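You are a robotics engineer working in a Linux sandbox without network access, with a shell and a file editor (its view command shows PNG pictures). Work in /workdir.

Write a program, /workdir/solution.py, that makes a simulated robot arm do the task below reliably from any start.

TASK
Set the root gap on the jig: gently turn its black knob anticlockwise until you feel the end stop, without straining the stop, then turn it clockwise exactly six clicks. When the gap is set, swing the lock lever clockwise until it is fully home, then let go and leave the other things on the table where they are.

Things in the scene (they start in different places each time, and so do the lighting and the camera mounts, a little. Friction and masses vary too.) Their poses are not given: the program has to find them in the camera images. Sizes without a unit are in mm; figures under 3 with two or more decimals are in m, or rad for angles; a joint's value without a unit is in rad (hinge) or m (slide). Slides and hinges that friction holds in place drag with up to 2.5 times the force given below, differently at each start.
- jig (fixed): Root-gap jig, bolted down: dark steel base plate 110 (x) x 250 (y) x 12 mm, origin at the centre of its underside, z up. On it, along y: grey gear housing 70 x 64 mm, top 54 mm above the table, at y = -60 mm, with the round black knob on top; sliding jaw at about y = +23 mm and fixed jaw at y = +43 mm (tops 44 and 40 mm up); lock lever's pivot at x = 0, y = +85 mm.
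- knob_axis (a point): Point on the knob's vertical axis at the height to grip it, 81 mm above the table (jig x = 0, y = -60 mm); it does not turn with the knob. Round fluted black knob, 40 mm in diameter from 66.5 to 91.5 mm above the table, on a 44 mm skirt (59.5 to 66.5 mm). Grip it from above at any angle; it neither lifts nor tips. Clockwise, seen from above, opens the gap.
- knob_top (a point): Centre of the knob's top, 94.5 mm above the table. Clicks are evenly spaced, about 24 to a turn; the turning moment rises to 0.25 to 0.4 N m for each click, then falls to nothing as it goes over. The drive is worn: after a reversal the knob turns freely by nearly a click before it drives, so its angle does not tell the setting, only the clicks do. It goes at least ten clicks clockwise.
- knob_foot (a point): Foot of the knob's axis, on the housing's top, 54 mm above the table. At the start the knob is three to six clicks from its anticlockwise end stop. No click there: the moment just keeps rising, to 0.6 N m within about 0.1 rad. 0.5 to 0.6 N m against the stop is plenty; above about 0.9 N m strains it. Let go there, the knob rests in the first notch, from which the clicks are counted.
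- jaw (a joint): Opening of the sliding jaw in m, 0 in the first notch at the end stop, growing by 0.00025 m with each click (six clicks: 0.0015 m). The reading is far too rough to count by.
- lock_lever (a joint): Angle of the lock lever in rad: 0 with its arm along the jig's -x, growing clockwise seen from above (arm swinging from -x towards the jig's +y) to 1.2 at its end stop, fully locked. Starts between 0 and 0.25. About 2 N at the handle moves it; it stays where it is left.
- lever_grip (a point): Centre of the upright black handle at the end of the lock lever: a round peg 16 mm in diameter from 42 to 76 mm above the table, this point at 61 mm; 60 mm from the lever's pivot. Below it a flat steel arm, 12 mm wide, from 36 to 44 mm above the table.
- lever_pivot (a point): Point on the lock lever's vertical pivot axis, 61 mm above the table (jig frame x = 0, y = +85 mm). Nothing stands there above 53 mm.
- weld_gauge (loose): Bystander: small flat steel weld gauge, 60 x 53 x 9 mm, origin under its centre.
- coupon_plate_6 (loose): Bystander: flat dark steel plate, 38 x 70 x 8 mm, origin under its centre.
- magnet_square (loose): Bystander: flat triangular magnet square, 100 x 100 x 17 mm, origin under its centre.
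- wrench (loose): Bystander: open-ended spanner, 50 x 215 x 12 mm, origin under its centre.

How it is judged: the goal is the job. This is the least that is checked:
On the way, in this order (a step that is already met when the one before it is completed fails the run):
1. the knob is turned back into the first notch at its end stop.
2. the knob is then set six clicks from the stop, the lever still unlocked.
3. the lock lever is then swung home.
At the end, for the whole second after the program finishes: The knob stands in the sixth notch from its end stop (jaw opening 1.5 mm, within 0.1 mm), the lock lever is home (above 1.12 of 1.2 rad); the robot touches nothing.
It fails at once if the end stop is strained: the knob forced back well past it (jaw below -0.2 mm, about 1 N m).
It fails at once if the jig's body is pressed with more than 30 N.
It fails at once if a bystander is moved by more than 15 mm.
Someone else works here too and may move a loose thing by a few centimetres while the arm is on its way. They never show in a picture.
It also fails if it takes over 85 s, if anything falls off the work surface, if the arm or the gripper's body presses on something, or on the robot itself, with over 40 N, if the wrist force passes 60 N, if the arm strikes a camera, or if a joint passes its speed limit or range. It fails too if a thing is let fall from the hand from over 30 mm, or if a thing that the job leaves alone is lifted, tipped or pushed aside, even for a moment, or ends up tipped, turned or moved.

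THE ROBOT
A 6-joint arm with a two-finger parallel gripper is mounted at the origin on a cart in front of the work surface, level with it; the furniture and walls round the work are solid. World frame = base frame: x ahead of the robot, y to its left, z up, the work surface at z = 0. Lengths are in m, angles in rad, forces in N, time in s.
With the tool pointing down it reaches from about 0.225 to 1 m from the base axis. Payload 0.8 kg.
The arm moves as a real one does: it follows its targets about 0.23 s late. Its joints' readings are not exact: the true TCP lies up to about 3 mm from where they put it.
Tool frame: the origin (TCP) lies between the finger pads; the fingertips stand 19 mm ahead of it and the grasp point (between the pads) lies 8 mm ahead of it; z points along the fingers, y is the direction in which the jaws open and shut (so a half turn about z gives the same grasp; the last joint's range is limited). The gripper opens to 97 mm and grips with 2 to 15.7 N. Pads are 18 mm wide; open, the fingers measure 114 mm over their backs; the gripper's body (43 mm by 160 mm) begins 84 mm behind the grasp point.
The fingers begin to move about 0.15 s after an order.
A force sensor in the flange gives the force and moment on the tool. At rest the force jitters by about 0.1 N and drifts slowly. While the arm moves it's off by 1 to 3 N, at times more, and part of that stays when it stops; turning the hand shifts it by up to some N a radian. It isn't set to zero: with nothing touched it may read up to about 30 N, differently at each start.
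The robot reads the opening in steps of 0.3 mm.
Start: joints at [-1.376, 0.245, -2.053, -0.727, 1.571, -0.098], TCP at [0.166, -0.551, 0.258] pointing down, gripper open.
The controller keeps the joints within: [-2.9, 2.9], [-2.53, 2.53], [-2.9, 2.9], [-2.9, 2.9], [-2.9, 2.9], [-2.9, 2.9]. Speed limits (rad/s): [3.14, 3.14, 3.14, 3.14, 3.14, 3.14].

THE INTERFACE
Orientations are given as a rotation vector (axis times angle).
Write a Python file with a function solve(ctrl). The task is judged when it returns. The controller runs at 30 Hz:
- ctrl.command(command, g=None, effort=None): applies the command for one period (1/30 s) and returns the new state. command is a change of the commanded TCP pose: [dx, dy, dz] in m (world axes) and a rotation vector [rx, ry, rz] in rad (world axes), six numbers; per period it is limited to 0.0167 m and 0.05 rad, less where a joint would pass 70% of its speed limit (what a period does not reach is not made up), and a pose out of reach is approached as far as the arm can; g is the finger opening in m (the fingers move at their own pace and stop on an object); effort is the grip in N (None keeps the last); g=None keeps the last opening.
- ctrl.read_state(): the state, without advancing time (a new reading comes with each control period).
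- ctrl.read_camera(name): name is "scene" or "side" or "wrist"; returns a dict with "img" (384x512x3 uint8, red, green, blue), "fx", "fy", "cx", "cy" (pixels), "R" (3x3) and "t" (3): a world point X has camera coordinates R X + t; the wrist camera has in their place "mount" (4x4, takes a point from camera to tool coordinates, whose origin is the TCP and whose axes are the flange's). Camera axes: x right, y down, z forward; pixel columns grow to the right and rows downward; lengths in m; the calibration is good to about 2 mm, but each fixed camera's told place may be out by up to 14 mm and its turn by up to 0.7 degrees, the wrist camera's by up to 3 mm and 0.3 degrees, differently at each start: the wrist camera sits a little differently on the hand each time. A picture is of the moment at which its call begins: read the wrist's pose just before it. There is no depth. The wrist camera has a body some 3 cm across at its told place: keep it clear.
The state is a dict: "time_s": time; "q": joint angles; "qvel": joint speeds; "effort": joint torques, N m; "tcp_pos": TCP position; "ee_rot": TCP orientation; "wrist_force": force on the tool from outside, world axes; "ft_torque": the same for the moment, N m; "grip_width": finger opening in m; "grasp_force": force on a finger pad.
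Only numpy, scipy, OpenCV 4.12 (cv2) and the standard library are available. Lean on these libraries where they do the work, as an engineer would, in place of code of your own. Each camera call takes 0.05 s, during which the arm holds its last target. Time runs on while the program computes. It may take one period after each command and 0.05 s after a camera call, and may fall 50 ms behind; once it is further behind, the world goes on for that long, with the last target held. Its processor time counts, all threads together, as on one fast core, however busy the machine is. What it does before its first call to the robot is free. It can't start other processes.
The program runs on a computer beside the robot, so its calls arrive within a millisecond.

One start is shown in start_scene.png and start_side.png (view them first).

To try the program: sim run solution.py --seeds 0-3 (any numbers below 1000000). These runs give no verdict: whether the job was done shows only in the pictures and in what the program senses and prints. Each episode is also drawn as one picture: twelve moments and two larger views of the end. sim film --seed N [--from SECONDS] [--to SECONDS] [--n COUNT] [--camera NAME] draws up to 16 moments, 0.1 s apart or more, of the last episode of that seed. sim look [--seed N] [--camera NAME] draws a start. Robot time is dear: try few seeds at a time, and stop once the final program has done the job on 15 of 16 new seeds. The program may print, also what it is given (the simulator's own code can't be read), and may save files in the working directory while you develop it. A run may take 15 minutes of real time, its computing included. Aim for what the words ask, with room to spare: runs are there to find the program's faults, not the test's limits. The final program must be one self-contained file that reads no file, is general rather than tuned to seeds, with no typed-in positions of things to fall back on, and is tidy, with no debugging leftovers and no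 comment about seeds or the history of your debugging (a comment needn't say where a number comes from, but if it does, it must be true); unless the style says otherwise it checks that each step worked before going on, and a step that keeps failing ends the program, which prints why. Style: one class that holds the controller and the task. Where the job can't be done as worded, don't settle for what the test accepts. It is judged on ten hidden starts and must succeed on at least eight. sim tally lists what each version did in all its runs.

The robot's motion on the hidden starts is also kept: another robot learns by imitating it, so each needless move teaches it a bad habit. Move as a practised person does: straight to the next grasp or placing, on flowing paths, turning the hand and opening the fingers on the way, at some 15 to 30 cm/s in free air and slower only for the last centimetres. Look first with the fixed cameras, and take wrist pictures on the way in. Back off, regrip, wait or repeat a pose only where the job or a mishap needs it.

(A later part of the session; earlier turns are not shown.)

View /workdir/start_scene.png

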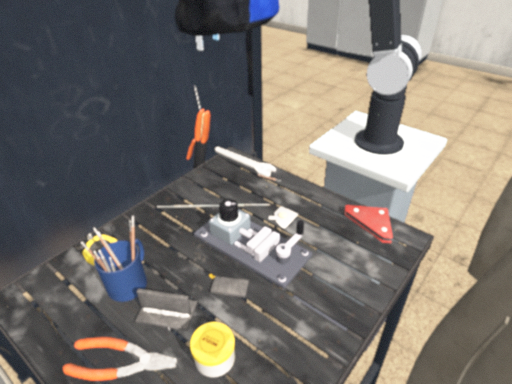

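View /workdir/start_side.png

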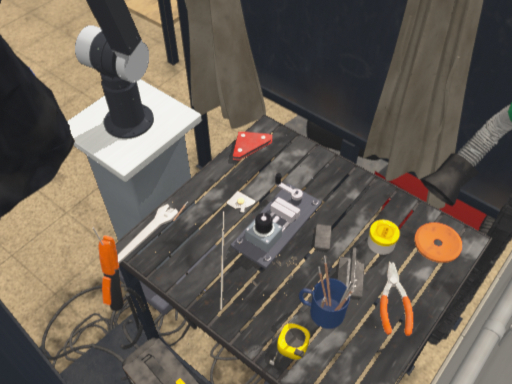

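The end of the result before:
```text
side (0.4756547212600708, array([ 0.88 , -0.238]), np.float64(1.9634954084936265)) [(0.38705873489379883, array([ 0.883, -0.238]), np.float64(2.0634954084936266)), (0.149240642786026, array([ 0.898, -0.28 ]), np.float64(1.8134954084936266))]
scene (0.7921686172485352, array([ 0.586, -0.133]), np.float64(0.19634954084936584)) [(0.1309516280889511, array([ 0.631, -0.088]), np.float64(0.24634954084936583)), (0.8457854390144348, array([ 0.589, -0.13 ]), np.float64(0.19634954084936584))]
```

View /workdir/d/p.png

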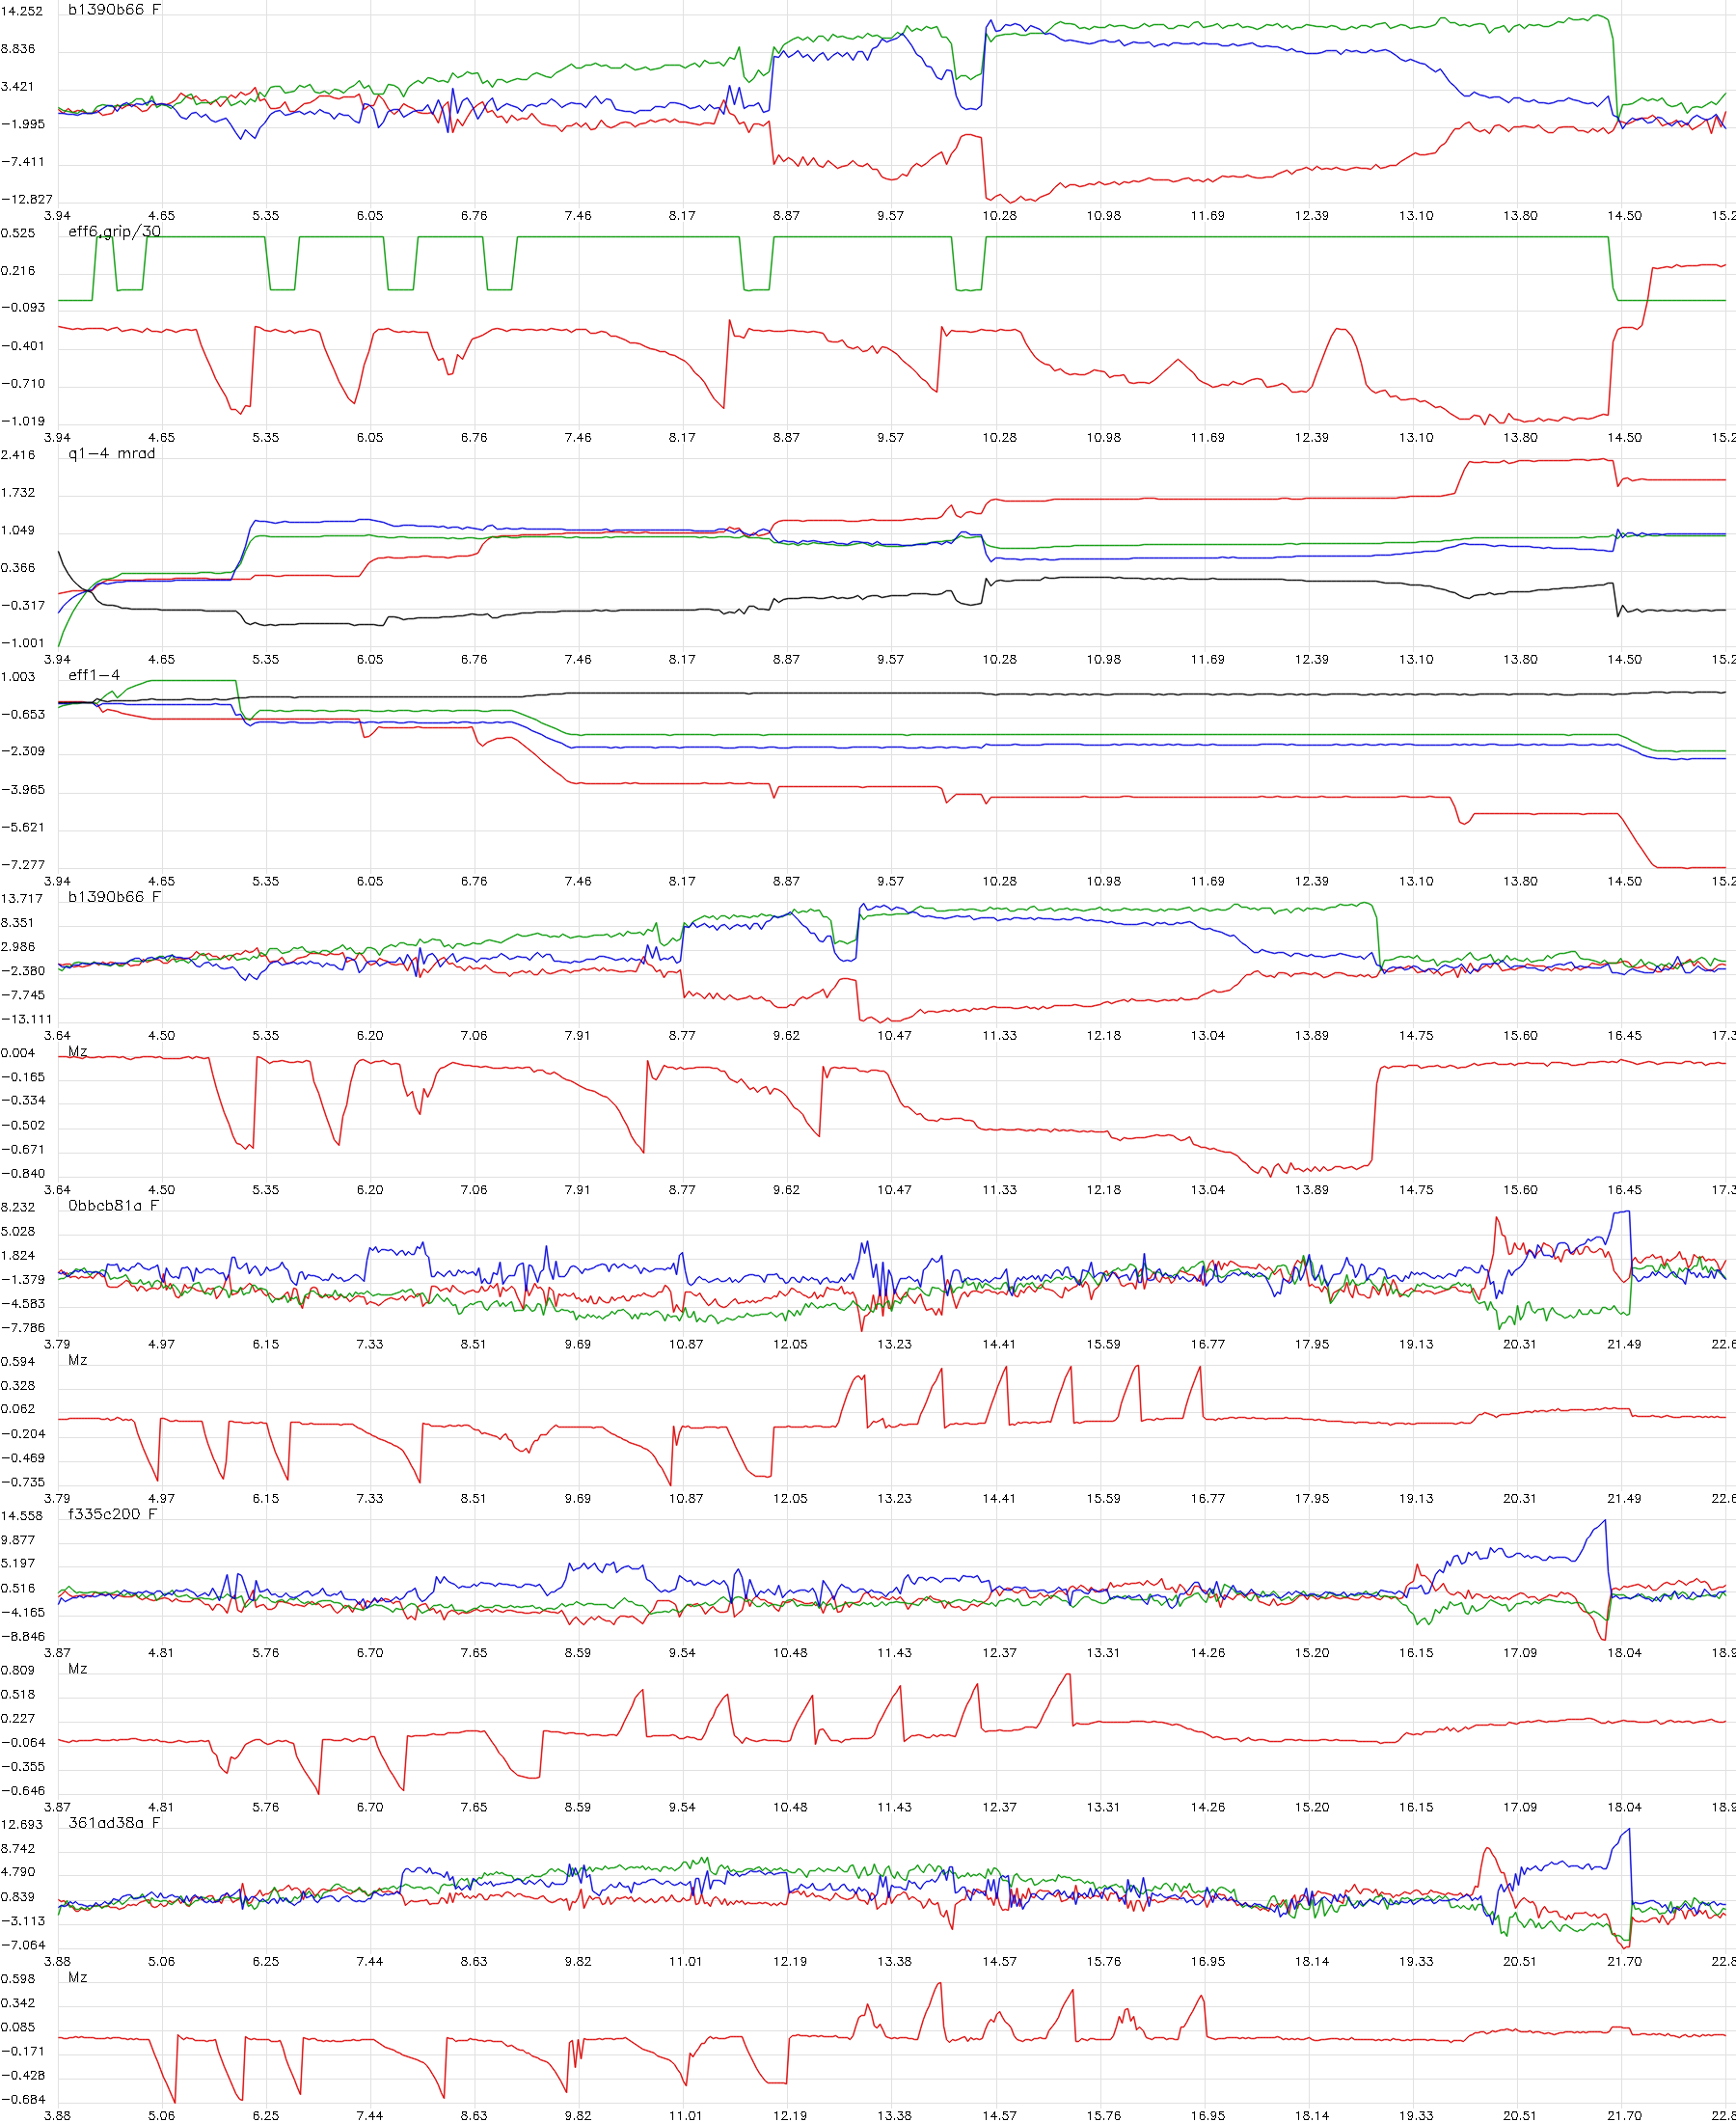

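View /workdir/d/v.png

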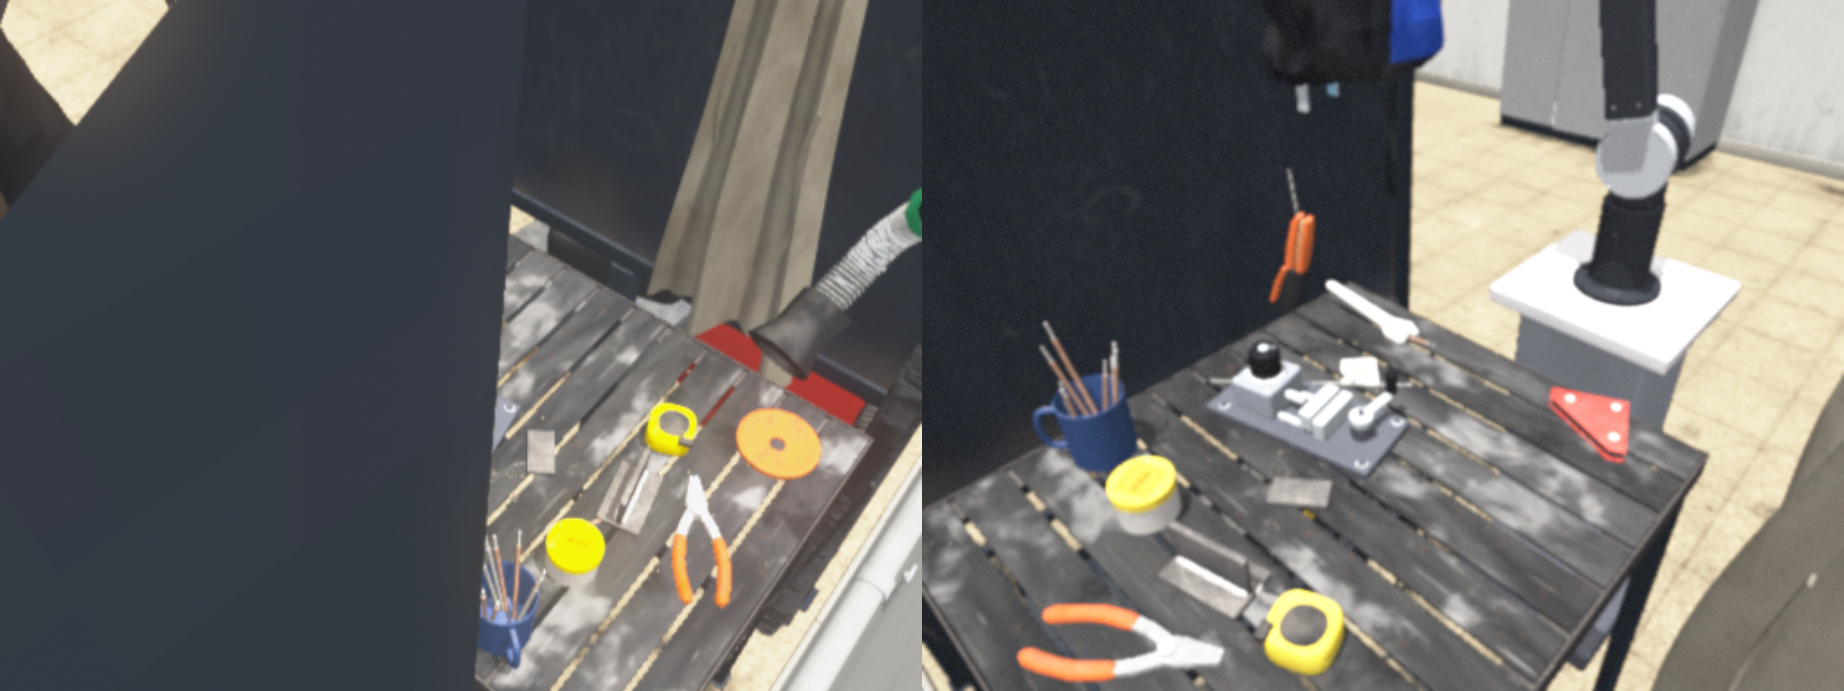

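```bash
cd /workdir; cat > c7.py <<'E'
from u import *
import glob
log,pics=pickle.load(open('d/b1390b66.pkl','rb'));g=lambda k:np.array([l[k] for l in log]);t=g('time_s');m=(t>14)&(t<14.6)
print(np.c_[t,g('cmd')[:,5],-g('q')[:,5],g('qvel')[:,5],g('effort')[:,5],g('ft_torque')[:,2],g('grasp_force')][m])
im=np.full((800,1200,3),255,'u1');X=lambda d:int(50+d*14000);Y=lambda m:int(760-m*1000)
for f in glob.glob('d/????????.pkl'):
    log,pics=pickle.load(open(f,'rb'))
    if len(log)<50: continue
    g=lambda k:np.array([l[k] for l in log]);th=-g('q')[:,5];v=-g('qvel')[:,5];M=-g('effort')[:,5]-.24;Mz=-g('ft_torque')[:,2];gf=g('grasp_force')
    for i in range(10,len(th)-40):
        if gf[i]>1 and M[i]>.06 and (np.abs(M[i-4:i])<.06).all() and v[i]>.02:
            j=i
            while j<i+39 and th[j]-th[i-1]<.075 and v[j]>-.01 and gf[j]>10: j+=1
            p=[(X(th[k]-th[i-1]),Y(Mz[k]-Mz[i-1]+M[i-1])) for k in range(i-1,j+1)]
            cv2.polylines(im,[np.array(p)],False,(0,0,220) if v[i]<.12 else (200,120,0),1,cv2.LINE_AA)
for d in np.arange(0,.081,.01): cv2.putText(im,'%.2f'%d,(X(d),790),0,.5,(0,0,0))
for d in np.arange(0,.8,.1): cv2.putText(im,'%.1f'%d,(0,Y(d)),0,.5,(0,0,0))
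cv2.line(im,(X(0),Y(.19)),(X(.06),Y(.19+.54)),(0,160,0),2)
cv2.imwrite('d/p.png',im)
E
python3 c7.py
```

View /workdir/d/p.png

```text
[[14.0083  2.1812  1.3386 -0.0882 -0.9763 -0.7352 15.7042]
 [14.0417  2.1841  1.3412 -0.1014 -0.9826 -0.7655 15.7148]
 [14.075   2.1868  1.344  -0.1016 -0.9952 -0.754  15.7127]
 [14.1083  2.1896  1.3469 -0.0949 -0.9571 -0.7368 15.7107]
 [14.1417  2.1924  1.3496 -0.0763 -0.9695 -0.7388 15.7092]
 [14.175   2.1952  1.3524 -0.0947 -0.9819 -0.7476 15.715 ]
 [14.2083  2.1979  1.3552 -0.0801 -0.9656 -0.7454 15.7094]
 [14.2417  2.2007  1.358  -0.079  -0.9698 -0.7361 15.7122]
 [14.275   2.2385  1.3608 -0.0993 -0.9723 -0.7532 15.7128]
 [14.3083  2.2385  1.3636 -0.0986 -0.9678 -0.7452 15.7102]
 [14.3417  2.2385  1.3684 -0.1857 -0.9496 -0.7288 15.7127]
 [14.375   2.2385  1.3755 -0.2265 -0.9375 -0.7319 15.7134]
 [14.4083  2.2385  1.3828 -0.2175 -0.9427 -0.6861 15.7181]
 [14.4417  2.2385  1.3933 -0.4051 -0.3391 -0.1567  3.011 ]
 [14.475   2.2385  1.4013 -0.1648 -0.2389 -0.0486  0.    ]
 [14.5083  2.2385  1.4059 -0.1222 -0.226  -0.0359  0.    ]
 [14.5417  2.2385  1.4095 -0.0978 -0.2194 -0.048   0.    ]
 [14.575   2.2306  1.4123 -0.0752 -0.2214 -0.0363  0.    ]]
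```

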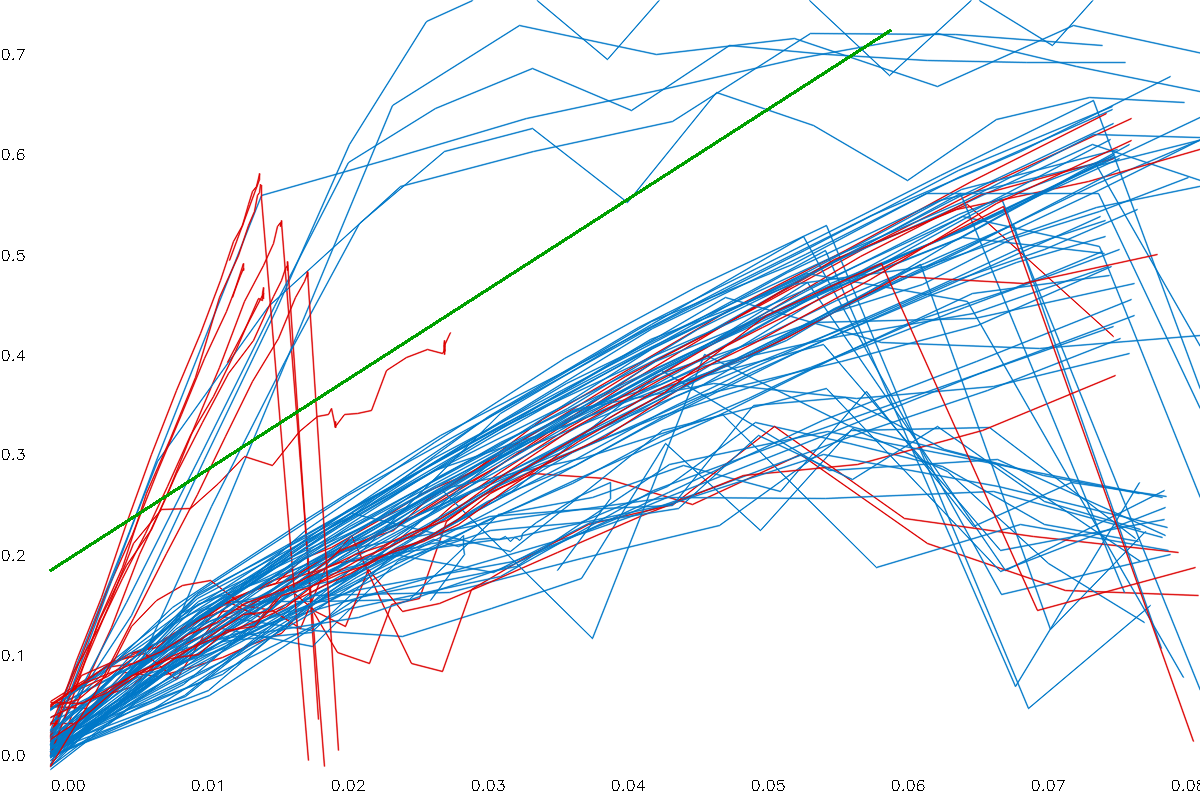

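```bash
cd /workdir; python3 - <<'E'
s=open('solution.py').read()
def rep(a,b):
    global s
    assert a in s,a
    s=s.replace(a,b)
rep('''        change = pose - self.target
        self.target = np.array(pose)
''','''        """One period towards this pose, within the controller's limits."""
        change = pose - self.target
        change /= max(1.0, np.linalg.norm(change[:3]) / 0.016, abs(change[3]) / 0.048)
        self.target = self.target + change
''')
rep('''        along = np.r_[0, np.cumsum(np.linalg.norm(np.diff(curve[:, :3], axis=0), axis=1))]
''','''        strides = np.diff(curve, axis=0)
        lengths = np.maximum(np.linalg.norm(strides[:, :3], axis=1), 0.21 * np.abs(strides[:, 3]))
        along = np.r_[0, np.cumsum(lengths)]  # Where the hand turns much, its turning sets the pace.
''')
rep('rate + 5 * DT, 1.5,','rate + 5 * DT, 1.4,')
i=s.index('    def find_jig');j=s.index('    def look_at_knob')
s=s[:i]+'''    def find_jig(self):
        """Search the space in front of the robot; either fixed camera may have its view blocked."""
        views = [self.fixed_view(name) for name in ("scene", "side")]
        for view in views:
            _, place, yaw = match(view, jig_shape, np.arange(-np.pi, np.pi, np.pi / 16),
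                                  np.array([0.6, 0.0]), 0.35, 0.045, 0.15, 0.007)
            fits = [match(each, jig_shape, yaw + np.linspace(-0.15, 0.15, 7), place,
                          0.045, 0.045, 0.15, 0.003) for each in views]
            clear = [np.r_[place, yaw] for score, place, yaw in fits if score > 0.68]
            if clear:
                *place, yaw = np.mean(clear, 0)
                self.knob, self.pivot = place + turn(yaw) @ KNOB, place + turn(yaw) @ PIVOT
                self.lever_heading = yaw + np.pi - 0.125
                return
        raise RuntimeError("the fixed cameras do not show the jig")

'''+s[j:]
rep('''        self.moment_zero, self.lift_zero = self.state["ft_torque"][2], self.state["wrist_force"][2]
        self.close_on("knob", KNOB_DIAMETER, FIRM_GRIP)
''','''        self.knob_place = self.target[:3]
        self.close_on_knob()

    def close_on_knob(self):
        self.moment_zero, self.lift_zero = self.state["ft_torque"][2], self.state["wrist_force"][2]
        self.gripped_at = self.close_on("knob", KNOB_DIAMETER, FIRM_GRIP)
        self.followed, self.lift = np.zeros(2), 0.0
''')
rep('''        self.opening, self.effort = 0.0, effort
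        for _ in range(45):
            self.step(self.target)
''','''        """Grip a thing of this width; returns where the hand stood just before it touched."""
        self.opening, self.effort = 0.0, effort
        for _ in range(45):
            place = self.state["tcp_pos"][:2]
            self.step(self.target)
''')
rep('''not the {name}")
''','''not the {name}")
        return place
''')
rep('''        self.begin_turn(ANTICLOCKWISE)

    def run''','''        self.knob_place = self.gripped_at = self.followed = self.lift = None
        self.begin_turn(ANTICLOCKWISE)

    def run''')
rep('''    def twist(self, commanded):''','''    def give_way(self):
        """The place to command so that the hand yields to the knob instead of straining at it.

        A load along the arm levers the hand about its wrist and so shows in the vertical force,
        whose zero does not shift as the hand turns.
        """
        self.lift += 0.15 * (self.state["wrist_force"][2] - self.lift_zero - self.lift)
        if self.moment < 0.3:
            self.followed += 0.1 * (self.state["tcp_pos"][:2] - self.gripped_at - self.followed)
        retreat = np.clip(0.00025 * (self.lift - np.clip(self.lift, -2, 2)), -0.002, 0.002)
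        return self.knob_place + np.r_[self.followed - retreat * heading(bearing(self.knob)), 0.0]

    def twist(self, commanded):''')
rep('''        self.commanded = commanded
        self.step(np.r_[self.target[:3], self.turn_start + self.sense * commanded])
''','''        self.step(np.r_[self.give_way(), self.turn_start + self.sense * commanded])
        self.commanded = self.sense * (self.target[3] - self.turn_start)
''')
rep('self.state["tcp_pos"][:2] - self.target[:2])','self.state["tcp_pos"][:2] - self.gripped_at)')
rep('strayed > 0.002','strayed > 0.0025')
rep('''                self.contacts, self.onset, self.regrips = self.contacts + 1, self.last_free, []
''','''                self.contacts, self.onset, self.regrips = self.contacts + 1, self.last_free, []
                self.touch = self.last_free
            self.touch = min(self.touch, self.last_free) if self.touch == np.inf else self.touch
''')
rep('''            self.touch = min(self.touch, self.last_free) if self.touch == np.inf else self.touch
''','''            elif self.touch == np.inf:
                self.touch = self.last_free
''')
rep('''        self.furthest_loaded = -np.inf
''','''        self.touch = np.inf             # The same, but in the present grip; infinite until felt.
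        self.furthest_loaded = -np.inf
''')
rep('CLICK_STIFFNESS * max(self.depth, 0.0)','CLICK_STIFFNESS * max(self.travel - self.touch, 0.0)')
rep('(self.depth < 0.02 or self.stiffness_excess > 0.08)','(self.travel < self.touch + 0.018 or self.stiffness_excess > 0.1)')
rep('if self.moment > 0.3 and self.stiffness_excess > 0.19:','if self.moment > 0.24 and self.stiffness_excess > 0.16:')
rep('if self.moment > 0.38 and self.stiffness_excess > 0.19:','if self.moment > 0.32 and self.stiffness_excess > 0.15:')
i=s.index('        change = self.easy_yaw(self.sense)');j=s.index('    def turn_to_stop')
s=s[:i]+'''        change = self.easy_yaw(self.sense) - self.target[3]
        self.glide([np.r_[self.knob_place, self.target[3] + change]])
        self.hold(0.3)
        self.close_on_knob()
        self.turn_start += change
        self.touch = np.inf
        self.deadline += 4

'''+s[j:]
rep('''        self.twist(self.travel)
        self.release()
''','''        self.twist(self.travel)
        self.release()
''')
open('solution.py','w').write(s)
E
cat solution.py dbg.py wrap.py > dev.py; sim run dev.py --seeds 2,9 | tee out.txt | grep -v -e drawn -e printed; python3 c6.py $(grep ' log ' out.txt | awk '{print $2}')
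```

View /workdir/d/p.png

```text
seed 2: ran (23.57 s, 0.11 s of it while the program computed)
  peaks (forces smoothed over 0.04 s; joint_speed as a share of its limit): {'wrist_N': 16.13, 'joint_speed': 0.47}
    gripped 4.2 [ 0.5338 -0.164 ] 2 lever 0.05
    stop 11.1 5 clicks m 0.46 depth 0.012
    set 16.4 travel 1.75
    home 21.0 1.242
    seen 1.204 ['j 0.78', 'j 0.78', 'k 0.87', 'l 0.88', 'k 0.84', 'l 0.83', 'l 0.85']
    Gap set six clicks from the stop; lever locked.
    log 2c144b84
seed 9: ran (22.04 s, 0.11 s of it while the program computed)
  peaks (forces smoothed over 0.04 s; joint_speed as a share of its limit): {'wrist_N': 13.5, 'joint_speed': 0.49}
    gripped 4.3 [ 0.607  -0.1986] 2 lever 0.15
    stop 9.4 4 clicks m 0.49 depth 0.016
    set 14.5 travel 1.69
    home 19.5 1.245
    seen 1.181 ['j 0.85', 'j 0.13', 'k 0.87', 'l 0.93', 'k 0.90', 'l 0.88', 'l 0.93']
    Gap set six clicks from the stop; lever locked.
    log 4af0f12f
2 run
```

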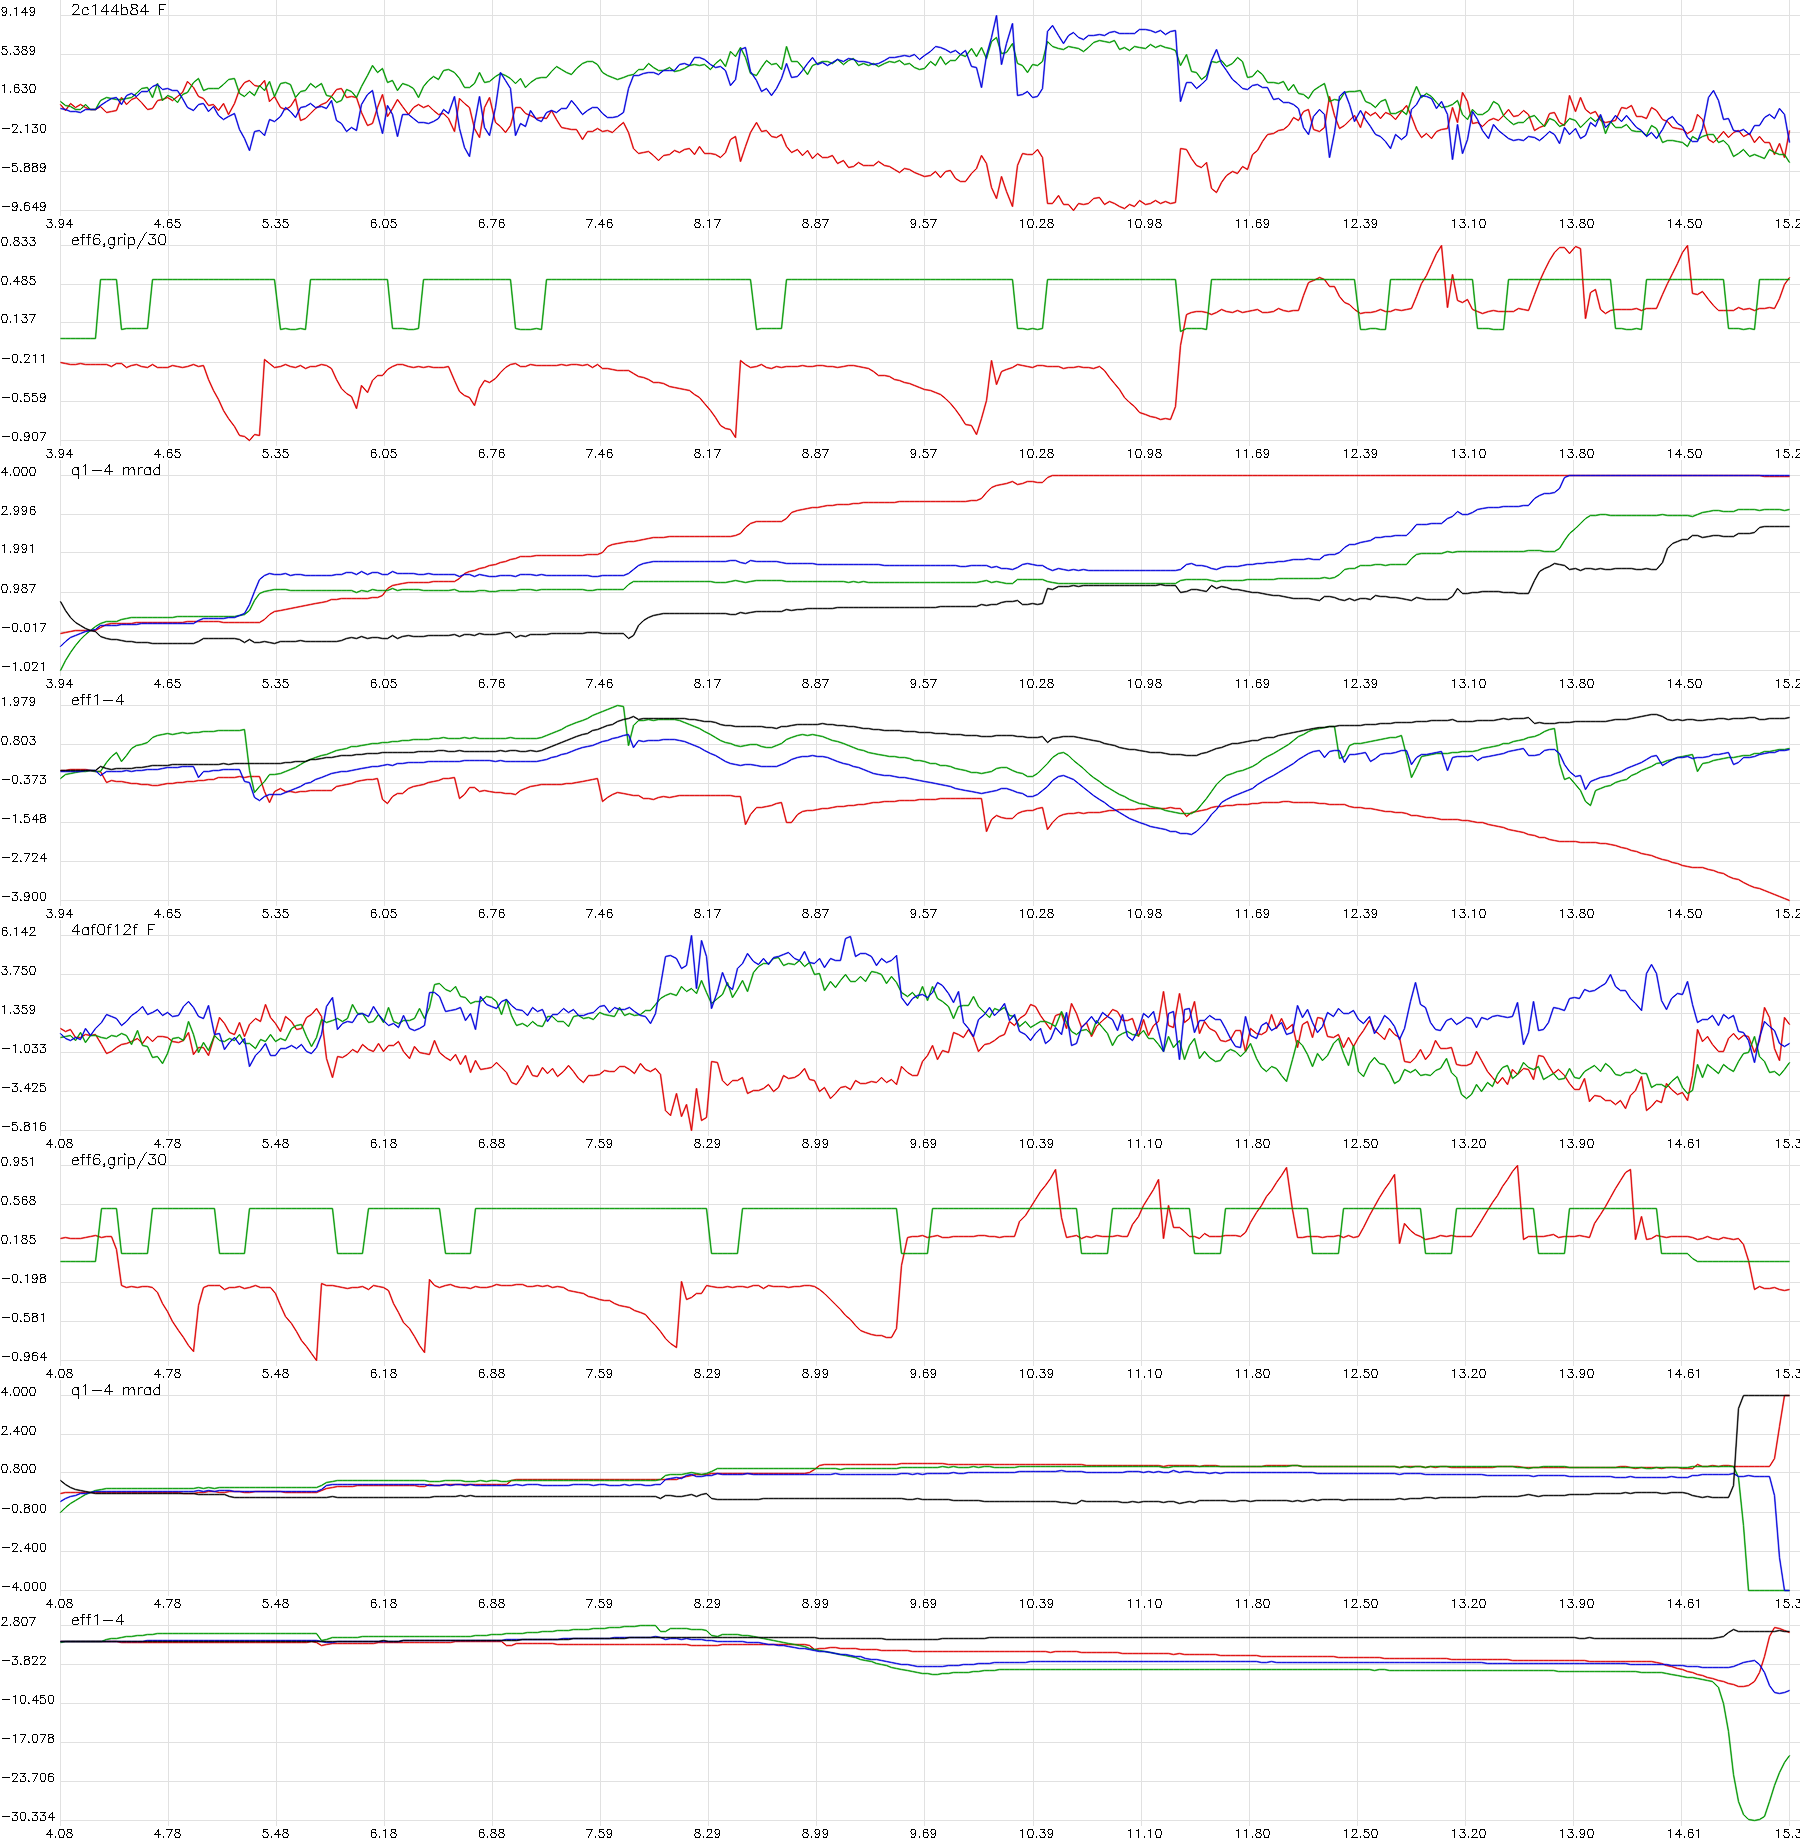

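```bash
cd /workdir; python3 - <<'E'
s=open('solution.py').read()
def rep(a,b):
    global s
    assert a in s,a
    s=s.replace(a,b)
i=s.index('    def give_way');j=s.index('    def twist(');s=s[:i]+s[j:]
rep('np.r_[self.give_way(), ','np.r_[self.target[:3], ')
rep('        self.knob_place = self.target[:3]\n','')
rep('''        self.gripped_at = self.close_on("knob", KNOB_DIAMETER, FIRM_GRIP)
        self.followed, self.lift = np.zeros(2), 0.0
''','''        self.close_on("knob", KNOB_DIAMETER, FIRM_GRIP)
        self.gripped_at = self.state["tcp_pos"][:2]
''')
rep('''        """Grip a thing of this width; returns where the hand stood just before it touched."""
''','')
rep('''            place = self.state["tcp_pos"][:2]
''','')
rep('''not the {name}")
        return place
''','''not the {name}")
''')
rep('self.knob_place = self.gripped_at = self.followed = self.lift = None','self.gripped_at = None')
rep('self.glide([np.r_[self.knob_place, self.target[3] + change]])','self.glide([self.target + [0.0, 0.0, 0.0, change]])')
rep('self.glide([self.target + [0.0, 0.0, 0.0, change]])\n        self.hold(0.3)','self.glide([self.target + [0.0, 0.0, 0.0, change]])\n        self.hold(0.2)')
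open('solution.py','w').write(s)
E
cat > force.py <<'E'

_gf = RootGapTask.grip_failing.fget
def _g(s):
    if not s.regrips and s.sense == 1 and s.contacts in (2, 4) and s.moment > .25 and s.depth > .02: return True
    if not s.regrips and s.sense == -1 and s.contacts in (1, 3, 6) and s.moment > (.2, .45, .3)[(1, 3, 6).index(s.contacts)]: return True
    return _gf(s)
RootGapTask.grip_failing = property(_g)
E
cat solution.py dbg.py force.py wrap.py > dev.py; sim run dev.py --seeds 2,4 | tee out.txt | grep -v -e drawn -e printed
cat > ptr.py <<'E'
from u import *
import sys
S=[]
for n in sys.argv[1:]:
    log,pics=pickle.load(open(f'd/{n}.pkl','rb'))
    g=lambda k:np.array([l[k] for l in log]);t=g('time_s');i=np.argmax(g('grasp_force')>1)-3;m=t>t[i]
    on=g('grip_width')<.041;dq=-np.diff(g('q')[:,5],prepend=0)*on
    S+=[(n+' F',t[m],(g('wrist_force')-g('wrist_force')[i])[m]),('Mz, gripped',t[m],np.c_[g('ft_torque')[:,2]-g('ft_torque')[i,2],on*.2][m]),('knob turn /pitch',t[m],np.cumsum(dq[m])/.2618)]
cv2.imwrite('d/p.png',plot(S,1800,240))
E
python3 ptr.py $(grep ' log ' out.txt | awk '{print $2}')
```

View /workdir/d/p.png

```text
seed 2: ran (41.48 s, 0.11 s of it while the program computed)
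  peaks (forces smoothed over 0.04 s; joint_speed as a share of its limit): {'wrist_N': 15.86, 'joint_speed': 0.47}
    gripped 4.2 [ 0.5338 -0.164 ] 2 lever 0.05
    REGRIP 8.2
    REGRIP 13.0
    REGRIP 18.6
    stop 21.5 5 clicks m 0.45 depth 0.014
    REGRIP 25.0
    REGRIP 28.8
    REGRIP 33.5
    set 34.3 travel 1.72
    home 38.9 1.244
    seen 1.204 ['j 0.78', 'j 0.78', 'k 0.87', 'l 0.88', 'k 0.84', 'l 0.89', 'l 0.85']
    Gap set six clicks from the stop; lever locked.
    log 2c144b84
seed 4: ran (36.35 s, 0.22 s of it while the program computed)
  peaks (forces smoothed over 0.04 s; joint_speed as a share of its limit): {'wrist_N': 16.35, 'joint_speed': 0.45}
    gripped 4.4 [ 0.5876 -0.1313] 2 lever 0.22
    REGRIP 7.7
    REGRIP 12.3
    stop 16.1 5 clicks m 0.49 depth 0.016
    REGRIP 19.3
    REGRIP 23.6
    REGRIP 28.6
    set 29.3 travel 1.73
    home 33.7 1.239
    seen 1.200 ['j 0.81', 'j 0.85', 'k 0.90', 'l 0.91', 'k 0.89', 'l 0.89', 'l 0.83']
    Gap set six clicks from the stop; lever locked.
    log 1f951033
2 run
```

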